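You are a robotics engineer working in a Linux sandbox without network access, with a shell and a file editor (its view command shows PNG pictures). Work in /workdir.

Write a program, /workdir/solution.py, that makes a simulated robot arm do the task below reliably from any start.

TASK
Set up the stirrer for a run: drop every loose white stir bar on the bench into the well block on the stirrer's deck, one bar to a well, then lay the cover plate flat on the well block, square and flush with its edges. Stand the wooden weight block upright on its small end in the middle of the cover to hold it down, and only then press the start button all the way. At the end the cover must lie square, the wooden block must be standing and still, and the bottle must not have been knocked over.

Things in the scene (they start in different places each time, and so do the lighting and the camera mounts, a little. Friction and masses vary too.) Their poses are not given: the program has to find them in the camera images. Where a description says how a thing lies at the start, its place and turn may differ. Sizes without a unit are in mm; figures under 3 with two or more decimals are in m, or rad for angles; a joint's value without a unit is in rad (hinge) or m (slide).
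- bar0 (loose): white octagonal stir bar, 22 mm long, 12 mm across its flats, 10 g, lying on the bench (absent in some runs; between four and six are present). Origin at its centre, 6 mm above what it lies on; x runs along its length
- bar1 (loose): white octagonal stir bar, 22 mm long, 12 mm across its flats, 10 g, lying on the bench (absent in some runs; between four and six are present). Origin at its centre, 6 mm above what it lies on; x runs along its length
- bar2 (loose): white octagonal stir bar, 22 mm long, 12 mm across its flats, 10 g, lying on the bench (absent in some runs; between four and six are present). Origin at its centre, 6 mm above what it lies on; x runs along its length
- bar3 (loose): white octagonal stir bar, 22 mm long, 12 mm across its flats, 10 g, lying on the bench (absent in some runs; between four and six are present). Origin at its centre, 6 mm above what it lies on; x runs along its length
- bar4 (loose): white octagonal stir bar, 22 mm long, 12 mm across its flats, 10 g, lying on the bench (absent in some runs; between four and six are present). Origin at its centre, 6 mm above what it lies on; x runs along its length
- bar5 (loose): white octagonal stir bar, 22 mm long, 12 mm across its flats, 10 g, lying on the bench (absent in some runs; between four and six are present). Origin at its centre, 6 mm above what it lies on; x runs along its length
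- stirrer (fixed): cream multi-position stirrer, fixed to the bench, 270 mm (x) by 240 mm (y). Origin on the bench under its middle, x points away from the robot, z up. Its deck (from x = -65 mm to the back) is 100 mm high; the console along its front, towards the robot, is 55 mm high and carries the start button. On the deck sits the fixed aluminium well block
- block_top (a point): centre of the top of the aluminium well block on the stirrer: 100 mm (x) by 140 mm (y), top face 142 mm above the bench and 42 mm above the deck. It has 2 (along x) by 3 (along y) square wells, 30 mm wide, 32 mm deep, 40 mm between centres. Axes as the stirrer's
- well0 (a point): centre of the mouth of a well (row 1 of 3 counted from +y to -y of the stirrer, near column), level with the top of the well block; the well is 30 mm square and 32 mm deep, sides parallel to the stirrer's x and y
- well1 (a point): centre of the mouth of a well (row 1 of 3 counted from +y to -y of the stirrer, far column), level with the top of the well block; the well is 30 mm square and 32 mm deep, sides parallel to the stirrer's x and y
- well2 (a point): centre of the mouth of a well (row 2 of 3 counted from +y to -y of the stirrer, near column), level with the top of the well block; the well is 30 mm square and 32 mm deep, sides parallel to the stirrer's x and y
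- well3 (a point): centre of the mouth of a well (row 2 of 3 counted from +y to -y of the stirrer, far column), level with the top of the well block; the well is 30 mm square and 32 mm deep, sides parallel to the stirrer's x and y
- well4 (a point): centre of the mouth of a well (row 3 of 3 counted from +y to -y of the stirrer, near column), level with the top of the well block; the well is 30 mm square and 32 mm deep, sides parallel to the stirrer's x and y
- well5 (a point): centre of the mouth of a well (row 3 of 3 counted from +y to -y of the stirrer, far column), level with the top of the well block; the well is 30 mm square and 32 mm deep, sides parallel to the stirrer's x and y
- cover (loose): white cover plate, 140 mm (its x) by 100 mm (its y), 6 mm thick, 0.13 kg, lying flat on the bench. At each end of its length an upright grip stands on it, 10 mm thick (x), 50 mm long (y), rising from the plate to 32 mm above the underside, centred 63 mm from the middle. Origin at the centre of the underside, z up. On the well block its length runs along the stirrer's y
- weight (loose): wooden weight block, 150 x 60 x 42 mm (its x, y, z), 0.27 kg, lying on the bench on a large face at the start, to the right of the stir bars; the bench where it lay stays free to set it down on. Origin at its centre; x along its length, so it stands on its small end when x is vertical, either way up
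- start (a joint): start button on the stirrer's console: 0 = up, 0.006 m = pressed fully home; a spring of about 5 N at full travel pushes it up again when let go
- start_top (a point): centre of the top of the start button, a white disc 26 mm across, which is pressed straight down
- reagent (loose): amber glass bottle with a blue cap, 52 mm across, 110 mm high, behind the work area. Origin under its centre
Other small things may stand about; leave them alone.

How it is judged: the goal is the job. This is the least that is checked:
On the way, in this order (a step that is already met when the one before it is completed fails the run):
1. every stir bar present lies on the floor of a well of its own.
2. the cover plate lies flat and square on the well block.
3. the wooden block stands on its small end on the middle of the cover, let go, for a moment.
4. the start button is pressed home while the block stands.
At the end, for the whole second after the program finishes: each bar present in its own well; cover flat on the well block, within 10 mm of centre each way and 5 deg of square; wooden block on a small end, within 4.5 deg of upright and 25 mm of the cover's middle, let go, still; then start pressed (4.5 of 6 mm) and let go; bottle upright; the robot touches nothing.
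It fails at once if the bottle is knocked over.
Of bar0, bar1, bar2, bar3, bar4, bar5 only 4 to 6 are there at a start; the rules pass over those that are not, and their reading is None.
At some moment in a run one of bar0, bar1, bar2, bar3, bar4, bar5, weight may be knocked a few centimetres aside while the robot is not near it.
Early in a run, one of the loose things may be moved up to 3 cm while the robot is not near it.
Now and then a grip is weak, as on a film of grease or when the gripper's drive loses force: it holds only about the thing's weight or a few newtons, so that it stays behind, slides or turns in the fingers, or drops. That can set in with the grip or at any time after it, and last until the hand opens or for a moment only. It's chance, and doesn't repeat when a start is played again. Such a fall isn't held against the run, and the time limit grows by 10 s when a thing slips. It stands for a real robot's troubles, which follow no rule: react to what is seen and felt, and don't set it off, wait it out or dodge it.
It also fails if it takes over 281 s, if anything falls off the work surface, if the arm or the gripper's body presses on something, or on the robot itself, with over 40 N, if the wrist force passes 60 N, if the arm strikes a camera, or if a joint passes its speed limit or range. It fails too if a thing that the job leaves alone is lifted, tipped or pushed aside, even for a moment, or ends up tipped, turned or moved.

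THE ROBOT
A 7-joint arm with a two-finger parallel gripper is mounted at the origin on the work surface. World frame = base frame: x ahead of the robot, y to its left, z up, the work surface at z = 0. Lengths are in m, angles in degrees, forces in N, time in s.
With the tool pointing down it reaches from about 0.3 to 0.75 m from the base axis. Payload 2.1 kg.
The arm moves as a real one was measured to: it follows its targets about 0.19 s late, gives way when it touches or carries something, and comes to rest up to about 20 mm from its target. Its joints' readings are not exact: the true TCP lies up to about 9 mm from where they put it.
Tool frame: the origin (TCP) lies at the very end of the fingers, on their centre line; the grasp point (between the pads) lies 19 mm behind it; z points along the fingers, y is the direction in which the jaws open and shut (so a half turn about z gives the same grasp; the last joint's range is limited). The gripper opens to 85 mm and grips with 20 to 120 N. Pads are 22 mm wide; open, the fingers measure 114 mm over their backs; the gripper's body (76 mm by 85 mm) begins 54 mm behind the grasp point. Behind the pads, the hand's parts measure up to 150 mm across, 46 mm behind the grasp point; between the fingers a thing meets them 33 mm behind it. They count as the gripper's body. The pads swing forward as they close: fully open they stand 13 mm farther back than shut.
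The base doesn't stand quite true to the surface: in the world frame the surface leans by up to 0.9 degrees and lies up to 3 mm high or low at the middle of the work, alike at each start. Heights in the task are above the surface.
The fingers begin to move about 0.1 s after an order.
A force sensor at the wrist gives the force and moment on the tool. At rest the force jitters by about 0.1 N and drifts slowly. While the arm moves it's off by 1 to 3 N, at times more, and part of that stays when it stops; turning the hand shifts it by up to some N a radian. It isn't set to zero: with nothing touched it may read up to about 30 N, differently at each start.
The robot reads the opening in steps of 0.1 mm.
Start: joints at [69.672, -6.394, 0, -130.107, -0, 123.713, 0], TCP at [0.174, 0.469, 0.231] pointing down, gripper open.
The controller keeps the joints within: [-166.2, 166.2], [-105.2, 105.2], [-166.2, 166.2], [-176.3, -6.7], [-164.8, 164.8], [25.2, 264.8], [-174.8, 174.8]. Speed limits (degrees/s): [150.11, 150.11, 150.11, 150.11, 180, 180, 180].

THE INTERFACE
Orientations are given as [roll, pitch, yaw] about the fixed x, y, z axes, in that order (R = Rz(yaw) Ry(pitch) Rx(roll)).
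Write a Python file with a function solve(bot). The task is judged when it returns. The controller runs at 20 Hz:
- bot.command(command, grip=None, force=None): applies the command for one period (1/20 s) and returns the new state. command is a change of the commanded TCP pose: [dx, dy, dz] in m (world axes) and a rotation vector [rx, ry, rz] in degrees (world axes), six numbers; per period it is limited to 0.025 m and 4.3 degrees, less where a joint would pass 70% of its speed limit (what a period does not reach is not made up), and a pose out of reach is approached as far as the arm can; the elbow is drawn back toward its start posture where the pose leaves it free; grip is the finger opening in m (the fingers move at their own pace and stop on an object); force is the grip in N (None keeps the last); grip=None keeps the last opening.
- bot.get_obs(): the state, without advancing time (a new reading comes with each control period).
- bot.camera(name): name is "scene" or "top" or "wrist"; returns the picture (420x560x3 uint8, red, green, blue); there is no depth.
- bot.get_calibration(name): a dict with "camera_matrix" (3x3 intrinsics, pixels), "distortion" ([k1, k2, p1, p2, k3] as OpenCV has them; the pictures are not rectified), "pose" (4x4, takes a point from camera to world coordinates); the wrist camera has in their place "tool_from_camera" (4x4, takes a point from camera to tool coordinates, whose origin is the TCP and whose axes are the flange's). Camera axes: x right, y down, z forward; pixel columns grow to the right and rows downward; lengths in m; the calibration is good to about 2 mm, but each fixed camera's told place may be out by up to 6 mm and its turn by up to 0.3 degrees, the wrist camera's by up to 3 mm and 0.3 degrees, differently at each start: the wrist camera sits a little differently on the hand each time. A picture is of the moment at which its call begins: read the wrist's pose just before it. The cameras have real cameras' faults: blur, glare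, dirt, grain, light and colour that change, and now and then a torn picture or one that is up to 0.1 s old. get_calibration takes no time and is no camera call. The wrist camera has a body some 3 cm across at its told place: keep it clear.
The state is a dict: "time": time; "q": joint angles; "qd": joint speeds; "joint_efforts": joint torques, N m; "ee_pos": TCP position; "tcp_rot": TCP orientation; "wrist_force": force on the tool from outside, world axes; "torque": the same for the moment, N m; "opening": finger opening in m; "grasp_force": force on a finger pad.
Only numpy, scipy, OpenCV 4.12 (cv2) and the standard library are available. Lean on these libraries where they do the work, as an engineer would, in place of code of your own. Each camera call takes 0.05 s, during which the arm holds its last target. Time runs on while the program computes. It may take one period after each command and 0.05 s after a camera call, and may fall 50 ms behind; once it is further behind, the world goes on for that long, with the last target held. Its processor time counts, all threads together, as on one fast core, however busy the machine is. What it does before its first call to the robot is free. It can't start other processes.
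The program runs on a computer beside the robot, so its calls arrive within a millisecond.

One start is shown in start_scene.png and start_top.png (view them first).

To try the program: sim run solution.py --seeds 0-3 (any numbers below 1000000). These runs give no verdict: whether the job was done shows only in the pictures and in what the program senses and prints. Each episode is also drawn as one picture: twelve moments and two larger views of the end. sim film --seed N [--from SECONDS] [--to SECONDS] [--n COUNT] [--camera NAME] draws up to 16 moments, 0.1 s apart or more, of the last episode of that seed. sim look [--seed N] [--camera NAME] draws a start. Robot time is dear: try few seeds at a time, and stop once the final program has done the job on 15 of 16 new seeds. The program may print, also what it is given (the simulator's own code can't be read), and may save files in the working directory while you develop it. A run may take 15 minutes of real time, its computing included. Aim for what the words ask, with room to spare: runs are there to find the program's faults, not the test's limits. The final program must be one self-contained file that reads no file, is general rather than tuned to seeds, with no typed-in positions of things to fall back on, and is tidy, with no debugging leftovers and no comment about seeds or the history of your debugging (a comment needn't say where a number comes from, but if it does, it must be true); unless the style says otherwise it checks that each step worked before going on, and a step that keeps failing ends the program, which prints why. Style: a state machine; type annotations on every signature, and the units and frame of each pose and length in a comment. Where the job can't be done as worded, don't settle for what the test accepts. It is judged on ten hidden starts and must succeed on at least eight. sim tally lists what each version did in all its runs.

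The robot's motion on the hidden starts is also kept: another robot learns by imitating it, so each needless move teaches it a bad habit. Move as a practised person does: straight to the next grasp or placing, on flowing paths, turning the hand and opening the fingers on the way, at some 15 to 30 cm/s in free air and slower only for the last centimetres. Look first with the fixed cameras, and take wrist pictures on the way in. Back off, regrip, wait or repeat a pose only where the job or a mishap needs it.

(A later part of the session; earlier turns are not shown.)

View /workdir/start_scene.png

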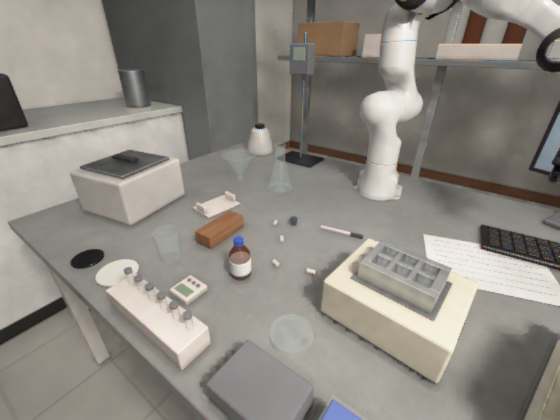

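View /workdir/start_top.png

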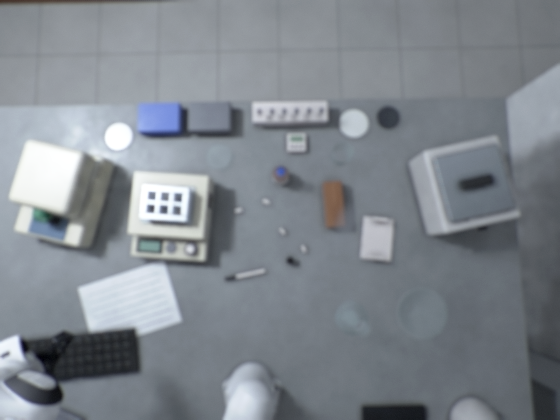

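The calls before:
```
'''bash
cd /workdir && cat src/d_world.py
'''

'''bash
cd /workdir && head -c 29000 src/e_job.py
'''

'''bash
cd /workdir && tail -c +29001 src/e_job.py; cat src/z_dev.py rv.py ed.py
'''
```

```text
# ---------------------------------------------------------------------------- what is known
@dataclass(eq=False)
class Bar:
    """A loose stir bar, as far as it has been seen."""
    place: Frame  # bar to world
    doubt: float  # m
    checked: float = -1.0  # s: when the wrist camera last saw it
    misses: int = 0


class Eyes:
    """The three cameras, with their told places corrected."""

    def __init__(self, arm: Arm) -> None:
        self.arm = arm
        self.calibration = {name: arm.bot.get_calibration(name) for name in ("top", "scene", "wrist")}
        self.places = {name: np.array(self.calibration[name]["pose"])  # camera to world
                       for name in ("top", "scene")}
        self.mount = np.array(self.calibration["wrist"]["tool_from_camera"])  # camera to tool

    def fixed(self, shots: int = 1) -> list[View]:
        """Views from the top and scene cameras, each the median of a number of shots."""
        return [View(np.sort([self.arm.picture(name) for _ in range(shots)], 0)[shots // 2],
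                     self.calibration[name], place.copy()) for name, place in self.places.items()]

    def past_arm(self, shots: int = 1) -> list[View]:
        """The fixed views with the arm masked."""
        return [view.without(self.arm.solids()) for view in self.fixed(shots)]

    def wrist(self) -> View:
        """A view from the wrist with the hand itself masked."""
        self.arm.state = self.arm.bot.get_obs()
        tool, opening, doubt = self.arm.tool, self.arm.opening, 0.001 + 0.05 * self.arm.speed
        view = View(self.arm.picture("wrist"), self.calibration["wrist"], self.mount, doubt)
        palm = corners(((-0.038, -0.043, -0.11), (0.038, 0.043, -0.098)))
        return view.without(finger_parts(opening) + [palm], 3).placed(tool @ self.mount)

    def tool_in(self, view: View) -> Frame:
        """Tool to world at the moment of a wrist view."""
        return view.camera @ np.linalg.inv(self.mount)

    def align_wrist(self, images: Sequence[Array]) -> None:
        """Correct the wrist camera's mount from where the finger pads appear in its pictures."""
        edges = pad_edges(self.arm.opening)
        view = View(np.max(images, 0), self.calibration["wrist"], self.mount)
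        pads, quality = fit([view], "light", lambda eye: edges, np.eye(4),
                            (0.005, 0.005, 0.004, 0, 0, 0), (0.002, 0.002, 0.002, 0, 0, 0))
        if quality > 0.7:
            self.mount[:3, 3] -= pads[:3, 3]


class Bench:
    """Where everything is thought to be; all frames and points are in the world, m."""

    def __init__(self, views: list[View]) -> None:
        self.block = find_stirrer(*views)
        self.height = 0.0  # of the bench's surface
        self.cover, quality = find_cover(views, self.height)
        weight = find_weight(*views, [self.height], any_face=False)
        bottle = find_bottle(views, SEARCH_AREA, self.height)
        if quality < 0.5 or weight is None or bottle is None:
            raise StepFailed("the cover, the weight block or the bottle is not to be seen")
        self.weight, self.bottle = weight, bottle
        self.bars: list[Bar] = []
        self.false_bars: list[Array] = []  # places where a close look found no bar
        self.filled: set[int] = set()  # wells with a bar
        self.clutter = np.zeros((0, 3))  # small things seen beside the next bar
        self.spot_bars(views)

    def shift(self, change: Array) -> None:
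        """Move everything known by a vector (m, world)."""
        for thing in [self.block, self.cover, self.weight] + [bar.place for bar in self.bars]:
            thing[:3, 3] += change
        self.bottle += change
        self.height += change[2]

    def level_to(self, height: float) -> None:
        """Take a newly felt height of the bench (m, world) for it and the bars on it."""
        for bar in self.bars:
            if self.on_bench(bar):
                bar.place[2, 3] = height + BAR_WIDTH / 2
        self.height = height

    def on_bench(self, bar: Bar) -> bool:
        return bool(bar.place[2, 3] < self.height + 0.02)

    def solids(self) -> dict[str, list[Array]]:
        """Corners (m, world) of the convex parts of the large things."""
        ring = circle((0, 0, 0), 1.0, 0)[::2, :3]
        return {"stirrer": [apply(self.block, corners(box)) for box in (WELL_BLOCK, DECK, CONSOLE)],
                "cover": [apply(self.cover, corners(box)) for box in [PLATE] + GRIPS],
                "weight": [apply(self.weight, WEIGHT.corners)],
                "bottle": [np.vstack([self.bottle + (0, 0, z) + radius * ring
                                      for z, radius in ((0, 0.029), (0.07, 0.029), (BOTTLE_HEIGHT, 0.015))])]}

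    def masked(self, view: View, names: Sequence[str] = ("stirrer", "cover", "weight", "bottle")) -> View:
        """A view with the named things ignored."""
        solids = self.solids()
        return view.without([part for name in names for part in solids[name]], 1)

    def obstacles(self, near: Array, target: object) -> Array:
        """Balls [x, y, z, radius] (m, world) for all but the target that stands near a point."""
        parts = [(self.block, box) for box in (WELL_BLOCK, DECK, CONSOLE)]
        parts += [(self.cover, box) for box in [PLATE] + GRIPS] + [(self.weight, WEIGHT_BOX)]
        points = np.vstack([apply(thing, skin(box)) for thing, box in parts if thing is not target])
        small = [apply(bar.place, [(-0.007, 0, 0), (0.007, 0, 0)]) for bar in self.bars if bar is not target]
        small = np.vstack(small + [self.clutter])
        balls = np.vstack([np.c_[points, np.zeros(len(points))], np.c_[small, np.zeros(len(small))],
                           [np.r_[self.bottle + (0, 0, z), radius] for z, radius in BOTTLE_BALLS]])
        return balls[(np.linalg.norm(balls[:, :2] - near[:2], axis=1) < 0.13) & (balls[:, 2] > near[2] - 0.003)]

    def track_stirrer(self, view: View, search: float) -> Frame | None:
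        """The block frame in a wrist view, within a distance (m) of where it is thought to be."""
        block, quality = fit([view], "light", stirrer_edges, self.block, level(search, 150 * search),
                             (0.006, 0.006, 0.004, 0.3, 0.3, 1.0))
        return block if quality > 0.7 else None

    def merge_bars(self, found: list[Frame], doubt: float, seen: View, time: float) -> None:
        """Take in the bars found in a view; `time` (s) is negative for the fixed cameras."""
        gaps = np.array([[norm(bar.place[:3, 3] - place[:3, 3]) for place in found]
                         for bar in self.bars]).reshape(len(self.bars), len(found))
        pairs = {self.bars[i]: j for i, j in zip(*linear_sum_assignment(np.minimum(gaps, 0.04)))
                 if gaps[i, j] < 0.009 + self.bars[i].doubt + doubt}
        for bar in list(self.bars):
            if bar not in pairs:
                bar.misses += bool(seen.shows(apply(bar.place, 1.6 * BAR.corners)).all())
                if bar.misses >= 2 and time >= 0:
                    self.bars.remove(bar)
                    self.false_bars += [bar.place[:3, 3]] * (bar.checked < 0)
            elif time >= 0:
                new, before = found[pairs[bar]], np.hypot(bar.doubt, 0.003)
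                share = before ** 2 / (before ** 2 + doubt ** 2) if bar.checked >= 0 else 1.0
                turn = wrap(heading(new) - heading(bar.place), 180)
                bar.place = nudged(bar.place, np.r_[share * (new[:3, 3] - bar.place[:3, 3]), 0, 0,
                                                    turn * max(share, 0.5)])
                bar.doubt, bar.checked, bar.misses = doubt * np.sqrt(share), time, 0
        self.bars += [Bar(place, doubt, time) for j, place in enumerate(found) if j not in pairs.values()]

    def bars_in(self, view: View, area: Vector, least: float) -> tuple[list[Frame], View]:
        """The bars on the bench in a view, and the view with the large things masked."""
        others = self.masked(view)
        return [bar for bar in find_bars(view, others, area, self.height, least)
                if norm(bar[:2, 3] - self.bottle[:2]) > 0.031], others

    def spot_bars(self, views: list[View], unsure: bool = False) -> None:
        """Note the bars in the top view, and those in the scene view where the top one is blind.

        When `unsure`, all that the scene view shows are noted too.
        """
        (found, top), (more, _) = (self.bars_in(view, SEARCH_AREA, least)
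                                   for view, least in zip(views, (0.03, 0.05)))
        glare = cv2.blur(top.image.min(2), (15, 15))
        for bar in more:
            blind = unsure or sample(glare, top.project(bar[None, None, :3, 3]))[0, 0] > 225
            if blind and all(norm(bar[:3, 3] - other[:3, 3]) > 0.022 for other in found):
                found.append(bar)
        found = [bar for bar in found if all(norm(bar[:3, 3] - place) > 0.02 for place in self.false_bars)]
        self.merge_bars(found, top.doubt, top, -1.0)

    def refresh(self, views: list[View]) -> None:
        """Follow the weight block and the cover on the bench with the fixed cameras."""
        weight = find_weight(*views, [self.height], any_face=False)
        if weight is not None and (norm((weight - self.weight)[:2, 3]) > 0.012
                                   or abs(wrap(heading(weight) - heading(self.weight), 180)) > 4):
            self.weight = weight
        cover, quality = fit([self.masked(view, ["weight"]) for view in views], "light", cover_edges,
                             self.cover, level(0.035, 15), level(0.005, 3))
        if quality > 0.7:
            self.cover = cover

    def scan(self, view: View, time: float, target: Bar | None) -> None:
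        """Update the bottle, the weight block and the bars from a wrist view taken at a time (s)."""
        if view.shows(apply(self.weight, WEIGHT.corners)).mean() > 0.45:
            weight, quality = fit([view], "wood", WEIGHT.outline, self.weight, level(0.02, 6), level(0.005, 2))
            if quality > 0.75:
                self.weight = eased(self.weight, weight, view.doubt / 0.012)
        if view.shows(self.bottle + circle((0, 0, BOTTLE_HEIGHT), 0.025, 0)[:, :3]).all():
            bottle = find_bottle([view], around(self.bottle, 0.07), self.height)
            if bottle is not None:
                self.bottle += (bottle - self.bottle) / (1 + (view.doubt / 0.008) ** 2)
        edge = np.array([view.on_level(pixel, self.height) for pixel in itertools.product((0, 559), (0, 320))])
        low, high = np.maximum(edge.min(0)[:2], SEARCH_AREA[::2]), np.minimum(edge.max(0)[:2], SEARCH_AREA[1::2])
        if (high - low < 0.05).any():
            return
        candidates, others = self.bars_in(view, (low[0], high[0], low[1], high[1]), 0.04)
        found = []
        for place in candidates:
            quality = 1.0
            if not any(bar is not target and bar.checked >= 0 and norm(bar.place[:3, 3] - place[:3, 3]) < 0.015
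                       for bar in self.bars):
                place, quality = fit_bar(view, place)
            if quality > 0.65:
                found.append(place)
        if target and target.checked >= 0 and all(norm((place - target.place)[:3, 3]) > 0.02 for place in found):
            place, quality = fit_bar(view, target.place, 0.006 + view.doubt)
            found += [place] * (quality > 0.85)
        self.merge_bars(found, view.doubt, others, time)

    def bars_on_stirrer(self, view: View) -> list[Frame]:
        """Frames (to world) of bars lying on the console, the deck or the well block in a wrist view."""
        found = []
        for box, taller in ((CONSOLE, [DECK]), (DECK, [WELL_BLOCK]), (WELL_BLOCK, [])):
            outline = apply(self.block, corners(box))
            area = np.c_[outline.min(0), outline.max(0)][:2].ravel()
            free = view.without([apply(self.block, corners(other)) for other in taller]) if taller else view
            for place in find_bars(view, free, area, outline[:, 2].max(), 0.0, alone=False):
                place, quality = fit_bar(view, place, 0.003)
                local = relative(self.block, place[:3, 3])
                if quality > 0.85 and over(box, local) and norm((local - BUTTON)[:2]) > 0.02:
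                    found.append((quality, place))
        return [place for _, place in sorted(found, key=lambda match: -match[0])]

    def well_contents(self, view: View) -> Array:
        """For each well, the contrast on its floor in a wrist view from above; a bar gives much."""
        grid = np.array(list(itertools.product(np.linspace(-0.0125, 0.0125, 14), repeat=2)))
        eye, contrasts = relative(self.block, view.camera[:3, 3]), []
        for well in WELLS:
            floor = well + np.c_[grid, np.full(len(grid), -WELL_DEPTH)]
            mouth = floor + (eye - floor) * WELL_DEPTH / (eye[2] + WELL_DEPTH)
            points = apply(self.block, floor[np.abs(mouth - well).max(1) < WELL_HALF - 0.002])
            points = points[view.shows(points)]
            shades = sample(view.light, view.project(points)[None]) if len(points) > 20 else np.zeros(1)
            contrasts.append(np.ptp(np.percentile(shades, (15, 90))))
        return np.array(contrasts)

    def note_surroundings(self, view: View, bar: Bar) -> None:
        """Note small black or white things beside a bar in a wrist view."""
        centre, cell = bar.place[:3, 3], 0.003  # m, world; m per pixel
        area = around(centre, 0.05)
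        plan, valid = self.masked(view).plan(view.light, area, centre[2], cell)
        if valid.any():
            contrast = plan - np.median(plan[valid])
            odd = cv2.morphologyEx((((contrast > 0.25) | (contrast < -0.8)) & valid).astype(np.uint8),
                                   cv2.MORPH_OPEN, np.ones((3, 3), np.uint8))
            points = area[::2] + np.argwhere(odd)[:, ::-1] * cell
            points = np.c_[points, np.full(len(points), centre[2] + 0.004)]
            self.clutter = points[(np.abs(relative(bar.place, points)[:, :2]) > (0.018, 0.013)).any(1)]


def eased(old: Frame, new: Frame, distrust: float) -> Frame:
    """A frame shifted and turned about the vertical towards a new one: halfway at a distrust of 1."""
    change = twist(new, old) / (1 + distrust ** 2)
    return nudged(old, np.r_[change[:3], 0, 0, np.degrees(change[5])])


def around(centre: Vector, half: float) -> Vector:
    """The x and y limits of a square about a point; m, world."""
    return centre[0] - half, centre[0] + half, centre[1] - half, centre[1] + half


def fit_bar(view: View, guess: Frame, search: float = 0.002) -> tuple[Frame, float]:
    """A lying bar's frame (to world) within a distance (m) of a guess, and the fit's quality."""
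    return fit([view], "light", BAR.outline_and_ends, guess, level(search, 8), level(0.002, 5))


# ------------------------------------------------------------------------------ grasp planning
@dataclass(frozen=True)
class BarGrasp:
    """A way to take a bar: the hand's angles (deg), with the yaw counted from the bar's length."""
    turn: float
    pitch: float
    roll: float
    shift: float  # m, of the pads along their width

    @property
    def width(self) -> float:
        """Of the bar between the jaws, m."""
        return BAR_LENGTH if self.turn % 180 else BAR_WIDTH

    @property
    def opening(self) -> float:
        """Of the fingers on the way down, m."""
        return self.width + 0.017

    def pose(self, bar: Frame) -> Pose:
        """The pose with the open fingertips on the surface that a bar (to world) lies on."""
        pose = np.r_[0, 0, 0, wrap(heading(bar) + self.turn), self.pitch, self.roll]
        tips = apply(tool_frame(pose), np.vstack(finger_parts(self.opening)[:2]))
        # A pitched pad grips with its lower corner, which is therefore brought nearer the bar.
        slide = 0.00025 * (self.pitch - np.clip(self.pitch, -10, 10))
        pose[:3] = bar[:3, 3] + apply(frame((0, 0, 0), pose[3]), (self.shift - slide, 0, -BAR_WIDTH / 2 - tips[:, 2].min()))
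        return pose


BAR_GRASPS = [BarGrasp(turn, pitch, roll, shift) for turn in (0, 90, 180, 270)
              for pitch in (0, -12, 12, -20, 20, -27, 27)
              for roll, shift in ((0, 0.0), (-8, 0.0), (8, 0.0), (0, -0.007), (0, 0.007))]


def plan_bar_grasp(bench: Bench, bar: Bar, mount: Frame, kept: BarGrasp | None) -> tuple[BarGrasp, float]:
    """The plainest grasp that keeps clear of everything, and its clearance (m)."""
    centre = bar.place[:3, 3]
    balls = bench.obstacles(centre, bar)
    low = balls[:, 2] < centre[2] + 0.008

    def effort(grasp: BarGrasp) -> float:
        yaw = wrap(heading(bar.place) + grasp.turn)
        return (0.03 * abs(yaw) + 0.15 * abs(grasp.pitch) + 0.4 * abs(grasp.roll) + 800 * abs(grasp.shift)
                + 2.5 * (grasp.width > BAR_WIDTH) - 6.0 * (kept is not None and grasp.turn == kept.turn)
                - 1.0 * (grasp == kept))

    best: tuple[float, BarGrasp, float] | None = None
    for grasp in sorted(BAR_GRASPS, key=effort):
        if best and effort(grasp) >= best[0]:
            break
        pose = grasp.pose(bar.place)
        tool = tool_frame(pose)
        tall, short = (hand_clearance(tool, grasp.opening, balls[part]) for part in (~low, low))
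        sight = np.linspace(centre, apply(tool, mount[:3, 3]) + (0, 0, 0.03), 10)[1:]
        blind = (np.linalg.norm(sight[:, None] - balls[~low, :3], axis=2) < balls[~low, 3] + 0.007).any()
        cost = (effort(grasp) + 1200 * max(0.012 - tall, 0) + 4000 * max(0.004 - tall, 0)
                + 800 * max(0.007 - short, 0) + 8 * blind)
        if (not best or cost < best[0]) and reachable(pose) and reachable(above(pose, 0.16)):
            best = cost, grasp, tall
    if not best:
        raise Mishap("a stir bar lies out of reach")
    return best[1:]


def cover_grasp(cover: Frame) -> Frame:
    """Tool to cover, for taking the cover (to world) by the grip nearer the middle of the bench."""
    def effort(grasp: Frame) -> float:
        pose = pose_of(cover @ grasp)
        return abs(pose[0] - np.mean(SEARCH_AREA[:2])) + 0.002 * abs(pose[3] + 45) + 0.02 * pose[1]

    grasps = [frame((x, 0, PLATE[1][2] + 0.004), yaw, 0, 180) for x in (-GRIP_X, GRIP_X) for yaw in (-90, 90)]
    for grasp in sorted(grasps, key=effort):
        if reachable(pose_of(cover @ grasp)):
            return grasp
    raise Mishap("the cover lies out of reach")


def weight_grasp(weight: Frame) -> tuple[Frame, float]:
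    """Tool to weight, for taking the weight (to world), and its width (m) between the jaws.

    A lying block is taken at its centre of mass, with the hand leaning towards the end that will
    be on top; a standing one is taken from above.
    """
    up = int(np.abs(weight[2, :3]).argmax())
    top = np.eye(3)[up] * np.sign(weight[2, up])
    aheads = [way * axis for axis in (np.eye(3)[:1] if up else np.eye(3)[1:]) for way in (1, -1)]
    for ahead in sorted(aheads, key=lambda axis: -(weight[:3, :3] @ axis) @ (1, -0.3, 0)):
        axes = np.eye(4)
        axes[:3, :3] = np.c_[ahead, np.cross(top, ahead), top]
        depth = WEIGHT_HALF[up] - 0.038  # m, of the TCP above the block's centre
        for lean in (20, 15, 10, 5, 0) if up else (0,):
            tool = axes @ frame(((0.004 - depth) * np.tan(np.radians(lean)), 0, depth), 0, -lean, 180)
            if reachable(pose_of(weight @ tool)):
                return tool, 2 * float(np.abs(axes[:3, 1]) @ WEIGHT_HALF)
    raise Mishap("the weight block lies out of reach")
```

```text
# ------------------------------------------------------------------------------------- the job
class State(Enum):
    ENTER = auto()
    PICK_BAR = auto()
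    DROP_BAR = auto()
    FIND_BAR = auto()
    PICK_COVER = auto()
    LAY_COVER = auto()
    FIND_COVER = auto()
    PICK_WEIGHT = auto()
    STAND_WEIGHT = auto()
    FIND_WEIGHT = auto()
    PRESS_START = auto()
    DONE = auto()


MOST_TRIES = 6
CRUISE = 0.028  # m above the well block at which the TCP crosses the bench


class Job:
    """The state machine: each state's method does one step, checks it and names the next state."""

    def __init__(self, bot: Any) -> None:
        self.arm = Arm(bot)
        self.eyes = Eyes(self.arm)
        views = self.eyes.past_arm(shots=3)
        self.bench = Bench(views)
        for view, place in zip(views, self.eyes.places.values()):
            block = fit([view], "light", stirrer_edges, self.bench.block, level(0.01, 0), level(0.005, 0.3))[0]
            place[:3, 3] += self.bench.block[:3, 3] - block[:3, 3]
        self.held = np.eye(4)  # the gripped thing's frame, to the tool
        self.taken = self.arm.goal  # pose at which it was gripped
        self.missing = 0  # bars that slipped and have not been seen since
        self.mishaps = 0  # since the last step that brought the job on

    def run(self) -> None:
        # state: its step, and the state to go to after a mishap in it
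        table: dict[State, tuple[Callable[[], State], State]] = {
            State.ENTER: (self.enter, State.ENTER),
            State.PICK_BAR: (self.pick_bar, State.FIND_BAR),
            State.DROP_BAR: (self.drop_bar, State.FIND_BAR),
            State.FIND_BAR: (self.find_bar, State.FIND_BAR),
            State.PICK_COVER: (self.pick_cover, State.FIND_COVER),
            State.LAY_COVER: (self.lay_cover, State.FIND_COVER),
            State.FIND_COVER: (self.find_cover, State.FIND_COVER),
            State.PICK_WEIGHT: (self.pick_weight, State.FIND_WEIGHT),
            State.STAND_WEIGHT: (self.stand_weight, State.FIND_WEIGHT),
            State.FIND_WEIGHT: (self.find_weight, State.FIND_WEIGHT),
            State.PRESS_START: (self.press_start, State.FIND_WEIGHT)}
        state = State.ENTER
        while state is not State.DONE:
            step, fallback = table[state]
            try:
                state = step()
            except Mishap as mishap:
                print(f"{self.time:.1f} s, {state.name}: {mishap}")
                self.mishaps += 1
                if self.mishaps >= MOST_TRIES:
                    raise StepFailed(f"{state.name} keeps failing: {mishap}") from mishap
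                state = fallback

    # ---- shared movements
    @property
    def time(self) -> float:
        return float(self.arm.state["time"])

    def aloft(self, pose: Pose, extra: float = 0.0) -> Pose:
        """Where to come down on a pose from: at cruising height plus an extra (m), unless already close."""
        gap = self.arm.goal[2] - pose[2]
        near = above(pose, max(gap, 0.055)) - self.arm.goal
        if norm(near[:2]) < 0.03 and norm(near[3:]) < 25:
            return above(pose, max(gap, 0.055))
        return above(pose, max(self.bench.block[2, 3] + CRUISE + extra - pose[2], 0.025))

    def cross(self, goal: Pose, speed: float = FAST) -> None:
        """Plan to rise to a pose's height and, rounding the corner, to go over to it."""
        rise, blend = goal[2] - self.arm.goal[2], np.inf
        if rise > 0.01:
            blend = min(0.55 * self.arm.move(above(self.arm.goal, rise), blend=0.15), 0.7)
        self.arm.move(goal, speed, blend)

    def skirt_bottle(self) -> None:
        """Bow the crossing just planned so that a heavy load passes beside the bottle, not over it."""
        along = self.arm.strokes[-1].change[:2]
        if norm(along) > 0.2:
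            inward = np.array([along[1], -along[0]]) / norm(along)
            inward *= -np.sign(inward @ self.arm.goal[:2])
            gap = (self.arm.goal[:2] - self.bench.bottle[:2]) @ inward
            if -0.05 < gap < 0.09:
                self.arm.bow(np.r_[inward * min(0.10 - gap, 0.09), 0])

    def descend(self, pose: Callable[[], Pose], look: Callable[[], object], slow_from: float,
                stop_at: float = 0.0, tight: bool = False) -> None:
        """Come down on a pose, steering by two looks; the two heights are in m above the pose."""
        arm = self.arm
        arm.move(above(pose(), min(slow_from, arm.goal[2] - pose()[2])), 0.17 if tight else 0.25,
                 0.25 if tight else BLEND)
        arm.run(0.6)
        look()
        arm.correct(above(pose(), arm.goal[2] - pose()[2]))
        duration = arm.move(raised(pose(), stop_at), SLOW, 0.3)
        arm.run(max(duration - 0.4, 0.17))
        look()
        arm.correct(raised(pose(), stop_at))

    def look_from(self, point: Vector, height: float) -> View:
        """Bring the wrist camera over a point (m, world), the TCP at a height (m, world), and look."""
        yaw = float(np.clip(self.arm.goal[3], -60, 60))
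        tcp = np.r_[point[:2], height] + apply(frame((0, 0, 0), yaw), (0.05, 0, 0))
        tcp[:2] *= np.clip(norm(tcp[:2]), 0.38, 0.72) / norm(tcp[:2])
        self.cross(np.r_[tcp, yaw, 0, 0])
        self.arm.run()
        self.arm.wait(0.15)
        return self.eyes.wrist()

    def stand_back(self) -> list[View]:
        """Draw the arm back towards its base, out of the fixed cameras' way, and look with them."""
        bearing = float(np.clip(np.degrees(np.arctan2(self.arm.goal[1], self.arm.goal[0])), -15, 15))
        self.cross(np.r_[apply(frame((0, 0, 0), bearing), (0.33, 0, max(self.arm.goal[2], 0.33))), 0, 0, 0])
        self.arm.run()
        return self.eyes.fixed(shots=3)

    def follow_stirrer(self, view: View) -> bool:
        """Move the block frame to where a wrist view shows it, as far as the view can be trusted."""
        block = self.bench.track_stirrer(view, 0.008 + view.doubt)
        if block is not None:
            self.bench.block = eased(self.bench.block, block, view.doubt / 0.007)
        return block is not None

    def grip(self, name: str, width: float, force: float) -> None:
        """Close on a thing of a width (m) with a force (N), and remember where."""
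        self.taken = self.arm.goal
        self.arm.close(name, width, force)

    def let_go(self, opening: float) -> bool:
        """Set what is still held back where it lay, open the fingers (m) and draw them clear.

        Returns whether the hand is then close above that place.
        """
        arm = self.arm
        if arm.load:
            arm.load = None
            if norm((arm.goal - self.taken)[:2]) > 0.04:
                self.cross(above(self.taken, max(arm.goal[2] - self.taken[2], 0.0)), 0.2)
                arm.move(raised(self.taken, 0.06), 0.2, 0.2)
                arm.run(0.17)
                arm.feel(self.taken, 4.0, within=0.08)
            else:
                arm.move(raised(self.taken, 0.002), 0.12, 0.2)
                arm.run()
        arm.release(opening)
        if slant(tool_frame(arm.goal)[:3, 2]) > 45:
            arm.move(backed(arm.goal, 0.075), 0.18)
        elif arm.goal[2] < self.taken[2] + 0.05:
            arm.move(above(arm.goal, self.taken[2] + 0.06 - arm.goal[2]), blend=np.inf)
        arm.run()
        return norm(arm.goal[:2] - above(self.taken, arm.goal[2] - self.taken[2])[:2]) < 0.03

    # ---- the stir bars
    def enter(self) -> State:
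        """Swing in over the stirrer, aligning all cameras with the arm on the way."""
        arm, bench = self.arm, self.bench
        arm.move(np.r_[apply(bench.block, (-0.02, -0.04, 0.10)), heading(bench.block), 0, 0])
        images = []
        for left in (1.3, 0.85):
            arm.run(left)
            images.append(arm.picture("wrist"))
        arm.run(0.4)
        for _ in range(3):
            view = self.eyes.wrist()
            tool = self.eyes.tool_in(view)
            self.eyes.align_wrist(images + [view.image])
            block = bench.track_stirrer(view.placed(tool @ self.eyes.mount), 0.025)
            if block is not None:
                change = block[:3, 3] - bench.block[:3, 3]
                bench.shift(change)
                bench.block = frame(block[:3, 3], heading(block))
                for place in self.eyes.places.values():
                    place[:3, 3] += change
                return State.PICK_BAR
            arm.wait(0.3)
        raise Mishap("the wrist camera does not find the well block")

    def approach_bar(self, bar: Bar) -> tuple[BarGrasp, float] | None:
        """Head for a bar until the wrist camera sees it: the grasp and its clearance (m), or None."""
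        arm, bench = self.arm, self.bench
        bench.clutter = np.zeros((0, 3))
        grasp, _ = plan_bar_grasp(bench, bar, self.eyes.mount, None)
        arm.grip = grasp.opening
        self.cross(self.aloft(grasp.pose(bar.place)))
        arm.run(1.1)
        for _ in range(10):
            arm.wait(0.2)
            view = self.eyes.wrist()
            bench.scan(view, self.time, bar)
            if bar not in bench.bars:
                return None
            if bar.checked == self.time:
                arm.step()
                bench.note_surroundings(view, bar)
                grasp, clearance = plan_bar_grasp(bench, bar, self.eyes.mount, grasp)
                arm.grip = grasp.opening
                goal = self.aloft(grasp.pose(bar.place))
                if goal[2] > arm.goal[2] + 0.01:
                    self.cross(goal)
                else:
                    arm.correct(goal)
                return grasp, clearance
        view = self.look_from(bar.place[:3, 3], bench.block[2, 3] + 0.06)
        bench.scan(view, self.time, bar)
        if bar.checked != self.time and bar in bench.bars:
            bench.bars.remove(bar)
            bench.false_bars.append(bar.place[:3, 3])
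            return None
        return plan_bar_grasp(bench, bar, self.eyes.mount, None)

    def pick_bar(self) -> State:
        """Take the nearest bar, with the fingertips just clear of what it lies on."""
        arm, bench = self.arm, self.bench
        if len(bench.filled) == BARS_MOST:
            return State.PICK_COVER
        if not bench.bars:
            return State.FIND_BAR if self.missing or len(bench.filled) < BARS_LEAST else State.PICK_COVER
        bar = min(bench.bars, key=lambda bar: 0.2 * bar.misses + norm(bar.place[:2, 3] - arm.goal[:2]))
        plan = self.approach_bar(bar)
        if plan is None:
            return State.PICK_BAR
        grasp, clearance = plan
        if clearance < -0.002:
            bar.misses = 1
            raise Mishap("there is no room for the hand beside a stir bar")

        def look() -> None:
            view = self.eyes.wrist()
            place, quality = fit_bar(view, bar.place, 0.009 + view.doubt / 2)
            if quality > 0.7:
                bar.place = eased(bar.place, place, view.doubt / 0.015)

        arm.grip = grasp.opening
        if norm((self.aloft(grasp.pose(bar.place)) - arm.goal)[:2]) > 0.01:
            self.cross(self.aloft(grasp.pose(bar.place)))
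        self.descend(lambda: grasp.pose(bar.place), look, 0.035, 0.005, tight=clearance < 0.011)
        ease = 0.0015  # m
        if not arm.feel(grasp.pose(bar.place), 2.0, ease):
            raise Mishap("the fingers found no surface under the stir bar")
        rise = arm.goal[2] - ease - grasp.pose(bar.place)[2]  # m: how much higher the surface is
        if rise > 0.007:
            raise Mishap("a finger came down on something")
        bar.place[2, 3] += rise
        if bench.on_bench(bar):
            bench.level_to(bar.place[2, 3] - BAR_WIDTH / 2)

        view = self.eyes.wrist()
        place, quality = fit_bar(view, bar.place, 0.009)
        centre = relative(self.eyes.tool_in(view), (place if quality > 0.6 else bar.place)[:3, 3])
        self.held = frame((centre[0], 0, centre[2] + 0.001), grasp.turn, 0, 180)
        self.grip("a stir bar", grasp.width, 20.0)
        bench.bars.remove(bar)
        self.missing += 1
        return State.DROP_BAR

    def drop_bar(self) -> State:
        """Let the bar go just above the next free well, once it is seen to be over the mouth."""
        arm, bench = self.arm, self.bench
        well = min(set(range(len(WELLS))) - bench.filled)
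        by_ends = abs(self.held[0, 0]) < 0.5

        def pose(turn: float) -> Pose:
            angles = np.r_[heading(bench.block) + turn, self.taken[4:]]
            centre = apply(bench.block, WELLS[well] + (0, 0, BAR_WIDTH / 2 + 0.004))
            return np.r_[centre - apply(tool_frame(np.r_[0, 0, 0, angles]), self.held[:3, 3]), angles]

        turns = sorted((0, -90, 90), key=lambda turn: 2 * abs(turn) + abs(turn - self.taken[3]))
        turn = next((turn for turn in turns if reachable(pose(turn))), 0)
        allowed = np.array([0.004, 0.004, 0.007])  # m, block frame
        allowed[int((turn != 0) != by_ends)] = 0.0018
        self.cross(raised(pose(turn), CRUISE - 0.005))
        arm.move(raised(pose(turn), 0.003), 0.1, 0.4)
        arm.run(0.1)
        for attempt in range(12):
            view = self.eyes.wrist()
            seen = self.follow_stirrer(view)
            if not by_ends:
                held, quality = fit([view.placed(self.eyes.mount)], "light", BAR.outline_and_ends, self.held,
                                    (0.008, 0, 0, 0, 0, 0), (0.002, 0, 0, 0, 0, 0))
                if quality > 0.85:
                    self.held = held
            centre = apply(self.eyes.tool_in(view), self.held[:3, 3])
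            miss = relative(bench.block, centre) - WELLS[well] - (0, 0, BAR_WIDTH / 2)
            if seen and view.doubt < 0.0027 and (np.abs(miss) < allowed + 0.00015 * attempt).all():
                break
            arm.correct(pose(turn))
            arm.wait(0.3 if attempt == 0 else 0.2)
        else:
            raise Mishap("the stir bar can't be brought over its well")

        arm.release(arm.opening + 0.017)
        views = self.eyes.past_arm()
        bench.filled.add(well)
        self.missing -= 1
        self.mishaps = 0
        bench.refresh(views)
        bench.spot_bars(views, unsure=len(bench.filled) + len(bench.bars) < BARS_LEAST)
        return State.PICK_BAR

    def find_bar(self) -> State:
        """Look for a bar that slipped, or for more bars when too few have been found."""
        arm, bench = self.arm, self.bench
        lost_at, known = arm.tool[:3, 3], list(bench.bars)
        by_stirrer = over(DECK, relative(bench.block, lost_at), 0.05) and lost_at[2] > bench.height + 0.08
        close = self.let_go(BAR_GRASPS[0].opening + 0.01)
        if known and not self.missing:
            return State.PICK_BAR

        def on_bench(view: View) -> bool:
            bench.scan(view, self.time, None)
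            return any(bar not in known for bar in bench.bars)

        def on_stirrer(view: View) -> bool:
            self.follow_stirrer(view)
            contents = bench.well_contents(view)
            contents[list(bench.filled)] = 0
            if contents.max() > 0.3:
                bench.filled.add(int(contents.argmax()))
                return True
            bench.bars += [Bar(place, view.doubt, self.time) for place in bench.bars_on_stirrer(view)[:1]]
            return on_bench(view)

        def from_afar() -> bool:
            bench.false_bars.clear()
            bench.spot_bars([view.without(arm.solids()) for view in self.stand_back()], unsure=True)
            return any(bar not in known for bar in bench.bars)

        height = bench.block[2, 3] + 0.07  # m, world
        searches = [lambda: on_bench(self.look_from(lost_at, height)),
                    lambda: on_stirrer(self.look_from(bench.block[:3, 3], height)),
                    lambda: on_stirrer(self.look_from(apply(bench.block, (-0.06, -0.11, 0)), height)),
                    from_afar,
                    lambda: on_bench(self.look_from(bench.bottle + (0.03, 0, 0), height)),
                    lambda: on_bench(self.look_from(bench.weight[:3, 3] + (0, 0.06, 0), height))]
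        if by_stirrer:
            searches.insert(2, searches.pop(0))
        if close:
            searches.insert(0, lambda: on_bench(self.eyes.wrist()))
        if any(search() for search in searches):
            self.missing = max(self.missing - 1, 0)
        elif not bench.bars:
            raise Mishap(f"a stir bar can't be found; {len(bench.filled)} are in their wells")
        return State.PICK_BAR

    # ---- the cover
    def track_cover(self, view: View, search: float) -> bool:
        """Move the cover's frame to where a wrist view shows it, within a distance (m)."""
        cover, quality = fit([view], "light", cover_edges, self.bench.cover, level(search, 400 * search),
                             (0.006, 0.006, 0.004, 0.3, 0.3, 2.0))
        if quality > 0.65:
            self.bench.cover = cover
        return quality > 0.65

    def cover_is_seated(self, shift: float, turn: float) -> bool:
        """Whether the cover is flat on the well block to within a shift (m) and a turn (deg)."""
        cover = np.linalg.inv(self.bench.block) @ self.bench.cover
        return bool(np.abs(cover[:2, 3]).max() < shift and abs(cover[2, 3]) < 0.007
                    and abs(wrap(heading(cover) - 90, 180)) < turn and slant(cover[:3, 2]) < 3)

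    def pick_cover(self) -> State:
        """Take the cover by a grip; a bar that shows up on the way is fetched first."""
        arm, bench = self.arm, self.bench
        grasp = cover_grasp(bench.cover)

        def pose() -> Pose:
            return pose_of(bench.cover @ grasp)

        arm.grip = 0.032
        self.cross(self.aloft(pose(), max(bench.cover[2, 3] - 0.10, 0.0)))
        while arm.remaining > 1.5 and len(bench.filled) < BARS_MOST:
            arm.wait(0.8)
            bench.scan(self.eyes.wrist(), self.time, None)
            if any(bar.checked == self.time for bar in bench.bars):
                return State.PICK_BAR
        arm.run(BLEND - 0.15)
        if not self.track_cover(self.eyes.wrist(), 0.03):
            arm.run()
            if not self.track_cover(self.eyes.wrist(), 0.03):
                raise Mishap("the cover is not where it was seen")
        arm.correct(above(pose(), arm.goal[2] - pose()[2]))
        self.descend(pose, lambda: self.track_cover(self.eyes.wrist(), 0.012), 0.045)
        arm.run()
        self.grip("the cover", 0.010, 60.0)
        self.held = np.linalg.inv(arm.tool) @ bench.cover
        return State.LAY_COVER

    def lay_cover(self) -> State:
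        """Lay the cover on the well block, steering by the stirrer's edges, and check how it lies."""
        arm, bench = self.arm, self.bench
        seat = frame((0, 0, 0), -90 * np.sign(self.held[1, 0]))  # cover to block frame

        def pose() -> Pose:
            return pose_of(bench.block @ seat @ np.linalg.inv(self.held))

        def check_hold(view: View) -> None:
            held, quality = fit([view.placed(self.eyes.mount)], "light", cover_edges, self.held,
                                (0.008, 0.003, 0.008, 0, 0, 0), (0.003, 0.003, 0.003, 1.0, 1.0, 2.0))
            if quality < 0.55:
                raise Mishap("the cover has shifted in the fingers")
            self.held = held

        self.cross(raised(pose(), 0.03), 0.26)
        self.skirt_bottle()
        arm.run(1.3)
        check_hold(self.eyes.wrist())
        arm.correct(raised(pose(), 0.03))
        arm.move(raised(pose(), 0.010), 0.1, 0.4)
        arm.run(0.1)
        for attempt in range(10):
            view = self.eyes.wrist()
            cover = self.eyes.tool_in(view) @ self.held
            seen = self.follow_stirrer(view.without([apply(cover, corners(box)) for box in [PLATE] + GRIPS], 6))
            miss = twist(bench.block @ seat, cover)
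            arm.correct(raised(pose(), 0.006))
            if seen and view.doubt < 0.003 and norm(miss[:2]) < 0.0025 + 0.0003 * attempt:
                break
            arm.wait(0.25)
        else:
            raise Mishap("the cover can't be brought over the well block")
        if not arm.feel(pose(), 2.0, -0.0005):
            raise Mishap("the cover did not meet the well block")
        if arm.goal[2] > pose()[2] + 0.008:
            raise Mishap("the cover came down on something on the well block")
        bench.cover = arm.tool @ self.held
        arm.release(0.028)
        view = self.eyes.wrist()
        self.follow_stirrer(bench.masked(view, ["cover"]))
        if not self.track_cover(view, 0.006) or not self.cover_is_seated(0.004, 2.0):
            raise Mishap("the cover does not lie flush on the well block")
        self.mishaps = 0
        return State.PICK_WEIGHT

    def locate_cover(self, views: list[View]) -> bool:
        """Find the cover in views, level or leaning, on the bench or on the well block."""
        bench = self.bench
        best, best_quality = bench.cover, 0.0
        for height in (bench.height, bench.block[2, 3]):
            flat, quality = find_cover(views, height)
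            leaning = flat
            for search in ((0, 0, 0.03, 20, 20, 0), level(0.015, 8)) * 2:
                leaning, leaning_quality = fit(views, "light", cover_edges, leaning, search, (0.01,) * 3 + (5,) * 3)
            for cover, quality in ((flat, quality), (leaning, leaning_quality - 0.08)):
                if quality > best_quality:
                    best, best_quality = cover, quality
        if best_quality > 0.7:
            bench.cover = best
        return best_quality > 0.7

    def find_cover(self) -> State:
        """Look for the cover after it slipped or was laid askew."""
        arm, bench = self.arm, self.bench
        lost_at = apply(arm.tool, self.held[:3, 3])
        if self.let_go(0.032) and self.track_cover(self.eyes.wrist(), 0.02):
            return State.PICK_COVER
        view = self.look_from(lost_at, max(bench.block[2, 3], lost_at[2]) + 0.10)
        if not self.locate_cover([view]):
            if not self.locate_cover(self.stand_back()):
                raise Mishap("the cover can't be found")
            view = self.look_from(bench.cover[:3, 3], bench.block[2, 3] + 0.10)
            self.locate_cover([view])
        self.follow_stirrer(bench.masked(view, ["cover"]))
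        return State.PICK_WEIGHT if self.cover_is_seated(0.004, 2.0) else State.PICK_COVER

    # ---- the weight block
    def pick_weight(self) -> State:
        """Take the weight block."""
        arm, bench = self.arm, self.bench
        grasp, width = weight_grasp(bench.weight)

        def pose() -> Pose:
            return pose_of(bench.weight @ grasp)

        def track(search: float) -> bool:
            weight, quality = fit([self.eyes.wrist()], "wood", WEIGHT.outline_and_ends, bench.weight,
                                  level(search, 500 * search), (0.006, 0.006, 0.004, 0.3, 0.3, 2.0))
            if quality > 0.65:
                bench.weight = weight
            return quality > 0.65

        top = apply(bench.weight, WEIGHT.corners)[:, 2].max()  # m, world
        self.cross(self.aloft(pose(), max(0.018, top - bench.block[2, 3])))
        arm.run(longest=0.4)
        arm.grip = width + 0.017
        arm.run(BLEND)
        if not track(0.045):
            arm.run()
            if not track(0.045):
                raise Mishap("the weight block is not where it was seen")
        arm.correct(above(pose(), arm.goal[2] - pose()[2]))
        self.descend(pose, lambda: track(0.012), 0.05)
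        arm.run()
        track(0.006)
        self.held = np.linalg.inv(grasp)
        self.held[[0, 2], 3] = relative(arm.tool, bench.weight[:3, 3])[[0, 2]]
        self.grip("the weight block", width, 80.0)
        return State.STAND_WEIGHT

    def check_weight_hold(self) -> None:
        """Check with the wrist camera that the weight's nearer end is still where it was gripped."""
        def near_end(eye: Array) -> Array:
            edges = WEIGHT.outline_and_ends(eye)
            return edges[edges[:, 0] * np.sign(eye[0]) > WEIGHT_HALF[0] - 0.035]

        held, quality = fit([self.eyes.wrist().placed(self.eyes.mount)], "wood", near_end, self.held,
                            (0.02, 0, 0.02, 0, 0, 0), (0.003, 0.002, 0.003, 0, 0, 0))
        if quality > 0 and (quality < 0.4 or norm((held - self.held)[:3, 3]) > 0.012):
            raise Mishap("the weight block has shifted in the fingers")

    def upright_weight(self, guess: Frame, search: float) -> Frame | None:
        """The upright weight's frame (to world) in the fixed views, within a distance (m) of a guess."""
        views = [view.without(self.arm.hand_solids(), 1) for view in self.eyes.fixed()]
        weight, quality = fit(views, "wood", WEIGHT.outline, guess, level(search, 0),
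                              (0.005, 0.005, 0.004, 1.0, 1.0, 2.0))
        overlap = max(wood_overlap(view, wood_mask(view), weight) for view in views)
        return weight if quality > 0.5 and overlap > 0.55 else None

    def stand_weight(self) -> State:
        """Turn the weight block upright on the way and set it down on the middle of the cover."""
        arm, bench = self.arm, self.bench
        # The end that points away from the camera, or else away from the hand, goes down.
        pitch = 90 * np.sign(self.held[0, 0] + self.held[2, 0])
        wanted_yaw = -90 if abs(self.held[0, 0]) > 0.7 else 0
        centre = apply(bench.block, (0, 0, PLATE[1][2] + WEIGHT_HALF[0]))
        stances = [frame(centre, heading(bench.block) + yaw, pitch) for yaw in range(0, 360, 90)]
        stance, pose = min(((stance, pose_of(stance @ np.linalg.inv(self.held))) for stance in stances),
                           key=lambda option: abs(option[1][3] - wanted_yaw) + abs(option[1][5]))

        self.cross(raised(pose, 0.048), 0.25)
        self.skirt_bottle()
        arm.run(1.3)
        self.check_weight_hold()
        arm.move(raised(pose, 0.016), 0.1, 0.35)
        arm.run(0.05)
        for _ in range(3):
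            expected = arm.tool @ self.held
            weight = self.upright_weight(expected, 0.015)
            if weight is not None:
                break
            arm.wait(0.15)
        else:
            raise Mishap("the weight block is not to be seen over the cover")
        if slant(weight[:3, 0]) > 7:
            raise Mishap("the weight block hangs askew in the fingers")
        pose[:2] += (expected - weight)[:2, 3]
        arm.correct(raised(pose, 0.005))
        if not arm.feel(pose, 2.8, -0.001, 0.02):
            raise Mishap("the weight block did not meet the cover")
        arm.wait(0.1)
        bench.weight = stance
        arm.release(arm.opening + 0.022)
        arm.move(backed(arm.goal, 0.075), 0.2)
        return State.PRESS_START

    def weight_stands(self) -> bool:
        """Whether the fixed cameras show the weight upright on the middle of the cover."""
        for _ in range(3):
            weight = self.upright_weight(self.bench.weight, 0.015)
            if (weight is not None and slant(weight[:3, 0]) < 4.0
                    and norm(relative(self.bench.block, weight[:3, 3])[:2]) < 0.015):
                return True
        return False

    def find_weight(self) -> State:
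        """Look for the weight block after it slipped or fell, and see that the cover still lies right."""
        arm, bench = self.arm, self.bench
        if self.let_go(0.08):
            weight, quality = fit([self.eyes.wrist()], "wood", WEIGHT.outline_and_ends, bench.weight,
                                  level(0.03, 15), level(0.006, 3))
            if quality > 0.75:
                bench.weight = weight
                return State.PICK_WEIGHT
        views = self.stand_back()
        top = bench.block[2, 3]
        weight = find_weight(*views, (bench.height, top + DECK[1][2], top + PLATE[1][2]), any_face=True)
        if weight is None:
            raise Mishap("the weight block can't be found")
        bench.weight = weight
        local = relative(bench.block, weight[:3, 3])
        if local[2] > 0:
            stands = slant(weight[:3, 0]) < 4 and norm(local[:2]) < 0.012
            return State.PRESS_START if stands else State.PICK_WEIGHT
        cover, quality = fit(views, "light", cover_edges, bench.cover, level(0.02, 10), level(0.005, 3))
        bench.cover, self.held = cover, np.linalg.inv(arm.tool) @ cover
        return State.PICK_WEIGHT if quality > 0.55 and self.cover_is_seated(0.006, 3.5) else State.FIND_COVER

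    # ---- the start button
    def press_start(self) -> State:
        """With the weight block seen to stand, press the button against its stop and draw back."""
        arm, bench = self.arm, self.bench

        def pose() -> Pose:
            return np.r_[apply(bench.block, BUTTON), heading(bench.block), 0, 0]

        def look() -> None:
            self.follow_stirrer(bench.masked(self.eyes.wrist(), ["cover", "weight"]))

        arm.move(raised(pose(), np.clip(arm.goal[2] - pose()[2] - 0.06, 0.05
```

```text
, 0.25)), blend=0.3)
        arm.run(1.4)
        arm.grip, arm.grip_force = 0.0, 20.0
        self.descend(pose, look, 0.04, 0.007)
        arm.run(0.1)
        if not self.weight_stands():
            arm.move(raised(pose(), 0.1))
            raise Mishap("the weight block does not stand on the cover")

        arm.move(raised(pose(), -0.04), 0.025, np.inf)
        arm.bump_force, trim = 2.5 * BUMP_FORCE, arm.trim.copy()
        rest, touched, push = np.median(arm.forces[-5:], 0)[2], pose()[2], 0.0  # N; m, world; N
        while push < 8.5 and arm.remaining > 0:
            arm.step()
            push = arm.forces[-1][2] - rest
            if push < 0.9:
                touched = arm.state["ee_pos"][2]
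        arm.brake()
        arm.wait(0.1)
        travel = touched - arm.state["ee_pos"][2]
        arm.trim = trim
        arm.move(raised(pose(), 0.05), 0.2, np.inf)
        arm.run()
        arm.bump_force = BUMP_FORCE
        if push < 8.5 or travel < 0.8 * BUTTON_TRAVEL:
            raise Mishap(f"the button went down {travel * 1000:.1f} mm under {push:.1f} N")
        if not self.weight_stands():
            raise Mishap("the weight block no longer stands")
        return State.DONE


def solve(bot: Any) -> None:
    try:
        Job(bot).run()
        print("Done: the bars are in their wells, the cover and the weight block are on, start is pressed.")
    except StepFailed as failure:
        print(f"Stopped: {failure}")


# ======== development wrapper (not part of the solution)
import pickle, traceback, time as _t, sys
LOG={'obs':[],'pics':[],'ev':[],'fits':[]};JOB=[None];CUR=['']
class _Bot:
    def __init__(s,b): s.b=b
    def get_obs(s): return s.b.get_obs()
    def get_calibration(s,n): return s.b.get_calibration(n)
    def command(s,c,g=None,f=None):
        if 'inject' in globals(): g,f=inject(JOB[0],CUR[0],g,f)
        o=s.b.command(c,g,f);a=JOB[0].arm;LOG['obs'].append((o,a.trail[-1],.5*a.trail[1]+.5*a.trail[2],np.array(c),CUR[0]));return o
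    def camera(s,n):
        o=s.b.get_obs();im=s.b.camera(n);j=JOB[0];snap=None
        if j is not None and hasattr(j,'held'): snap=dict(block=j.bench.block.copy(),cover=j.bench.cover.copy(),weight=j.bench.weight.copy(),bottle=j.bench.bottle.copy(),bars=[b.place.copy() for b in j.bench.bars],held=j.held.copy(),mount=j.eyes.mount.copy(),places=copy.deepcopy(j.eyes.places),height=j.bench.height,filled=set(j.bench.filled))
        LOG['pics'].append((n,o,im,CUR[0],snap));return im
_fit=fit
def fit(views,channel,model,guess,search,slack):
    T,q=_fit(views,channel,model,guess,search,slack)
    LOG['fits'].append((len(LOG['pics'])-1,getattr(model,'__name__',''),channel,[v.camera.copy() for v in views],guess.copy(),T.copy(),q,sys._getframe(1).f_code.co_name));return T,q
def _wrap(name):
    f=getattr(Job,name)
    def g(self):
        CUR[0]=name;LOG['ev'].append((self.time,name));return f(self)
    setattr(Job,name,g)
for _s in State:
    if hasattr(Job,_s.name.lower()): _wrap(_s.name.lower())
_init=Job.__init__
def _i(self,bot): JOB[0]=self;_init(self,bot)
Job.__init__=_i
_feel=Arm.feel
def _f(self,surface,*a,**k):
    r=_feel(self,surface,*a,**k);LOG['ev'].append((self.state['time'],'feel %s at %s dz %.1f'%(r,np.round(self.state['ee_pos'],4),1000*(self.state['ee_pos'][2]-surface[2]))));return r
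Arm.feel=_f
_pl=plan_bar_grasp
def plan_bar_grasp(*a):
    r=_pl(*a);LOG['ev'].append((JOB[0].time,'plan %s clr %.0f at %s'%(tuple(r[0].__dict__.values()),r[1]*1000,a[1].place[:3,3].round(3))));return r
_solve=solve
def solve(bot):
    LOG['cal']={n:bot.get_calibration(n) for n in('top','scene','wrist')};key=int(LOG['cal']['top']['pose'][0,3]*1e5)
    try: _solve(_Bot(bot))
    except Exception: print(traceback.format_exc())
    print('key',key,'filled',len(JOB[0].bench.filled) if hasattr(JOB[0],'bench') else None)
    LOG['pics']=[(n,o,cv2.imencode('.jpg',im,[cv2.IMWRITE_JPEG_QUALITY,96,cv2.IMWRITE_JPEG_SAMPLING_FACTOR,cv2.IMWRITE_JPEG_SAMPLING_FACTOR_444])[1],c,s) for n,o,im,c,s in LOG['pics']]
    pickle.dump(LOG,open('data/r_%d.pkl'%key,'wb'))
import sys,pickle,numpy as np,cv2
from solution import *
from plot import plot
from vis import sheet,pose
def load(k):
    L=pickle.load(open(f'data/r_{k}.pkl','rb'));L['pics']=[(n,o,im if im.ndim==3 else cv2.imdecode(im,1),c,s) for n,o,im,c,s in L['pics']];return L
MOD=dict(stirrer_edges=stirrer_edges,cover_edges=cover_edges,outline=WEIGHT.outline,outline_and_ends=BAR.outline_and_ends)
def overlay(L,i):
    n,o,im,cur,snap=L['pics'][i];im=im.copy()
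    for j,name,ch,cams,g,T,q,caller in L['fits']:
        if name not in MOD: continue
        if n=='wrist' and j==i and len(cams)==1: cam=cams[0]
        elif n!='wrist' and len(cams)==2 and j==i+(n=='top'): cam=cams[n=='scene']
        else: continue
        v=View(im,L['cal'][n],cam);E=MOD[name](relative(T,cam[:3,3]))
        for u in v.project(apply(T,E[:,:3])): cv2.circle(im,np.int32(np.round(u)),int(n=='wrist' and name!='outline_and_ends'),(255,0,0) if q>.65 else (0,0,255),-1)
        cv2.putText(im,'%.2f'%q,np.int32(np.clip(v.project(T[:3,3]),20,400))+[15,0],0,.45,(255,255,0))
    cv2.putText(im,'%d %.2f %s'%(i,o['time'],cur),(5,15),0,.55,(0,255,0),2);return im
def events(L):
    for e in L['ev']: print('%.2f'%e[0],e[1])
def fits(L,t0=0,t1=999,name=''):
    for j,nm,ch,cams,g,T,q,caller in L['fits']:
        t=L['pics'][j][1]['time']
        if t0<=t<=t1 and name in nm: print(j,'%.2f'%t,caller,nm,pose(T),'d',np.round(twist(T,g)*[1e3,1e3,1e3,57,57,57],1),'%.2f'%q)
def curves(L,t0=0,t1=999,name='b'):
    O=[x for x in L['obs'] if t0<=x[0]['time']<=t1];t=np.array([x[0]['time'] for x in O]);P=np.array([x[0]['ee_pos'] for x in O]);W=np.array([x[2][:3] for x in O]);F=np.array([x[0]['wrist_force'] for x in O])-L['obs'][0][0]['wrist_force']
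    g=np.arange(t[0],t[-1],.025);I=lambda Y:np.stack([np.interp(g,t,y) for y in np.array(Y).T],1)
    v=np.r_[0,np.linalg.norm(np.diff(P,axis=0),axis=1)/np.diff(t)]
    cv2.imwrite(f'pics/{name}.png',np.vstack([plot(I(np.c_[P[:,2],v,[x[0]['opening'] for x in O]])-.2,.2,title=f'z,speed,open t {t[0]:.1f}-{t[-1]:.1f}'),plot(I((P-W)*1000),12,title='err'),plot(I(np.c_[F,[x[0]['grasp_force']/10 for x in O]]),12,title='F'),plot(I(np.array([x[3][:3] for x in O])*1000),20,title='cmd')]))
def show(L,t0=0,t1=999,cams=('wrist',),n=4,name='a',sc=.85):
    sheet([cv2.resize(overlay(L,i),None,fx=sc,fy=sc,interpolation=cv2.INTER_AREA) for i,p in enumerate(L['pics']) if p[0] in cams and t0<=p[1]['time']<=t1][:20],n,name)
def sub(f,*pairs):
    s=open('src/'+f).read()
    for a,b in zip(pairs[::2],pairs[1::2]):
        assert s.count(a)==1,(s.count(a),a);s=s.replace(a,b)
    open('src/'+f,'w').write(s)
def cut(f,a,b,new):
    s=open('src/'+f).read();i=s.index(a);j=s.index(b,i) if b else len(s);open('src/'+f,'w').write(s[:i]+new+s[j:])
```

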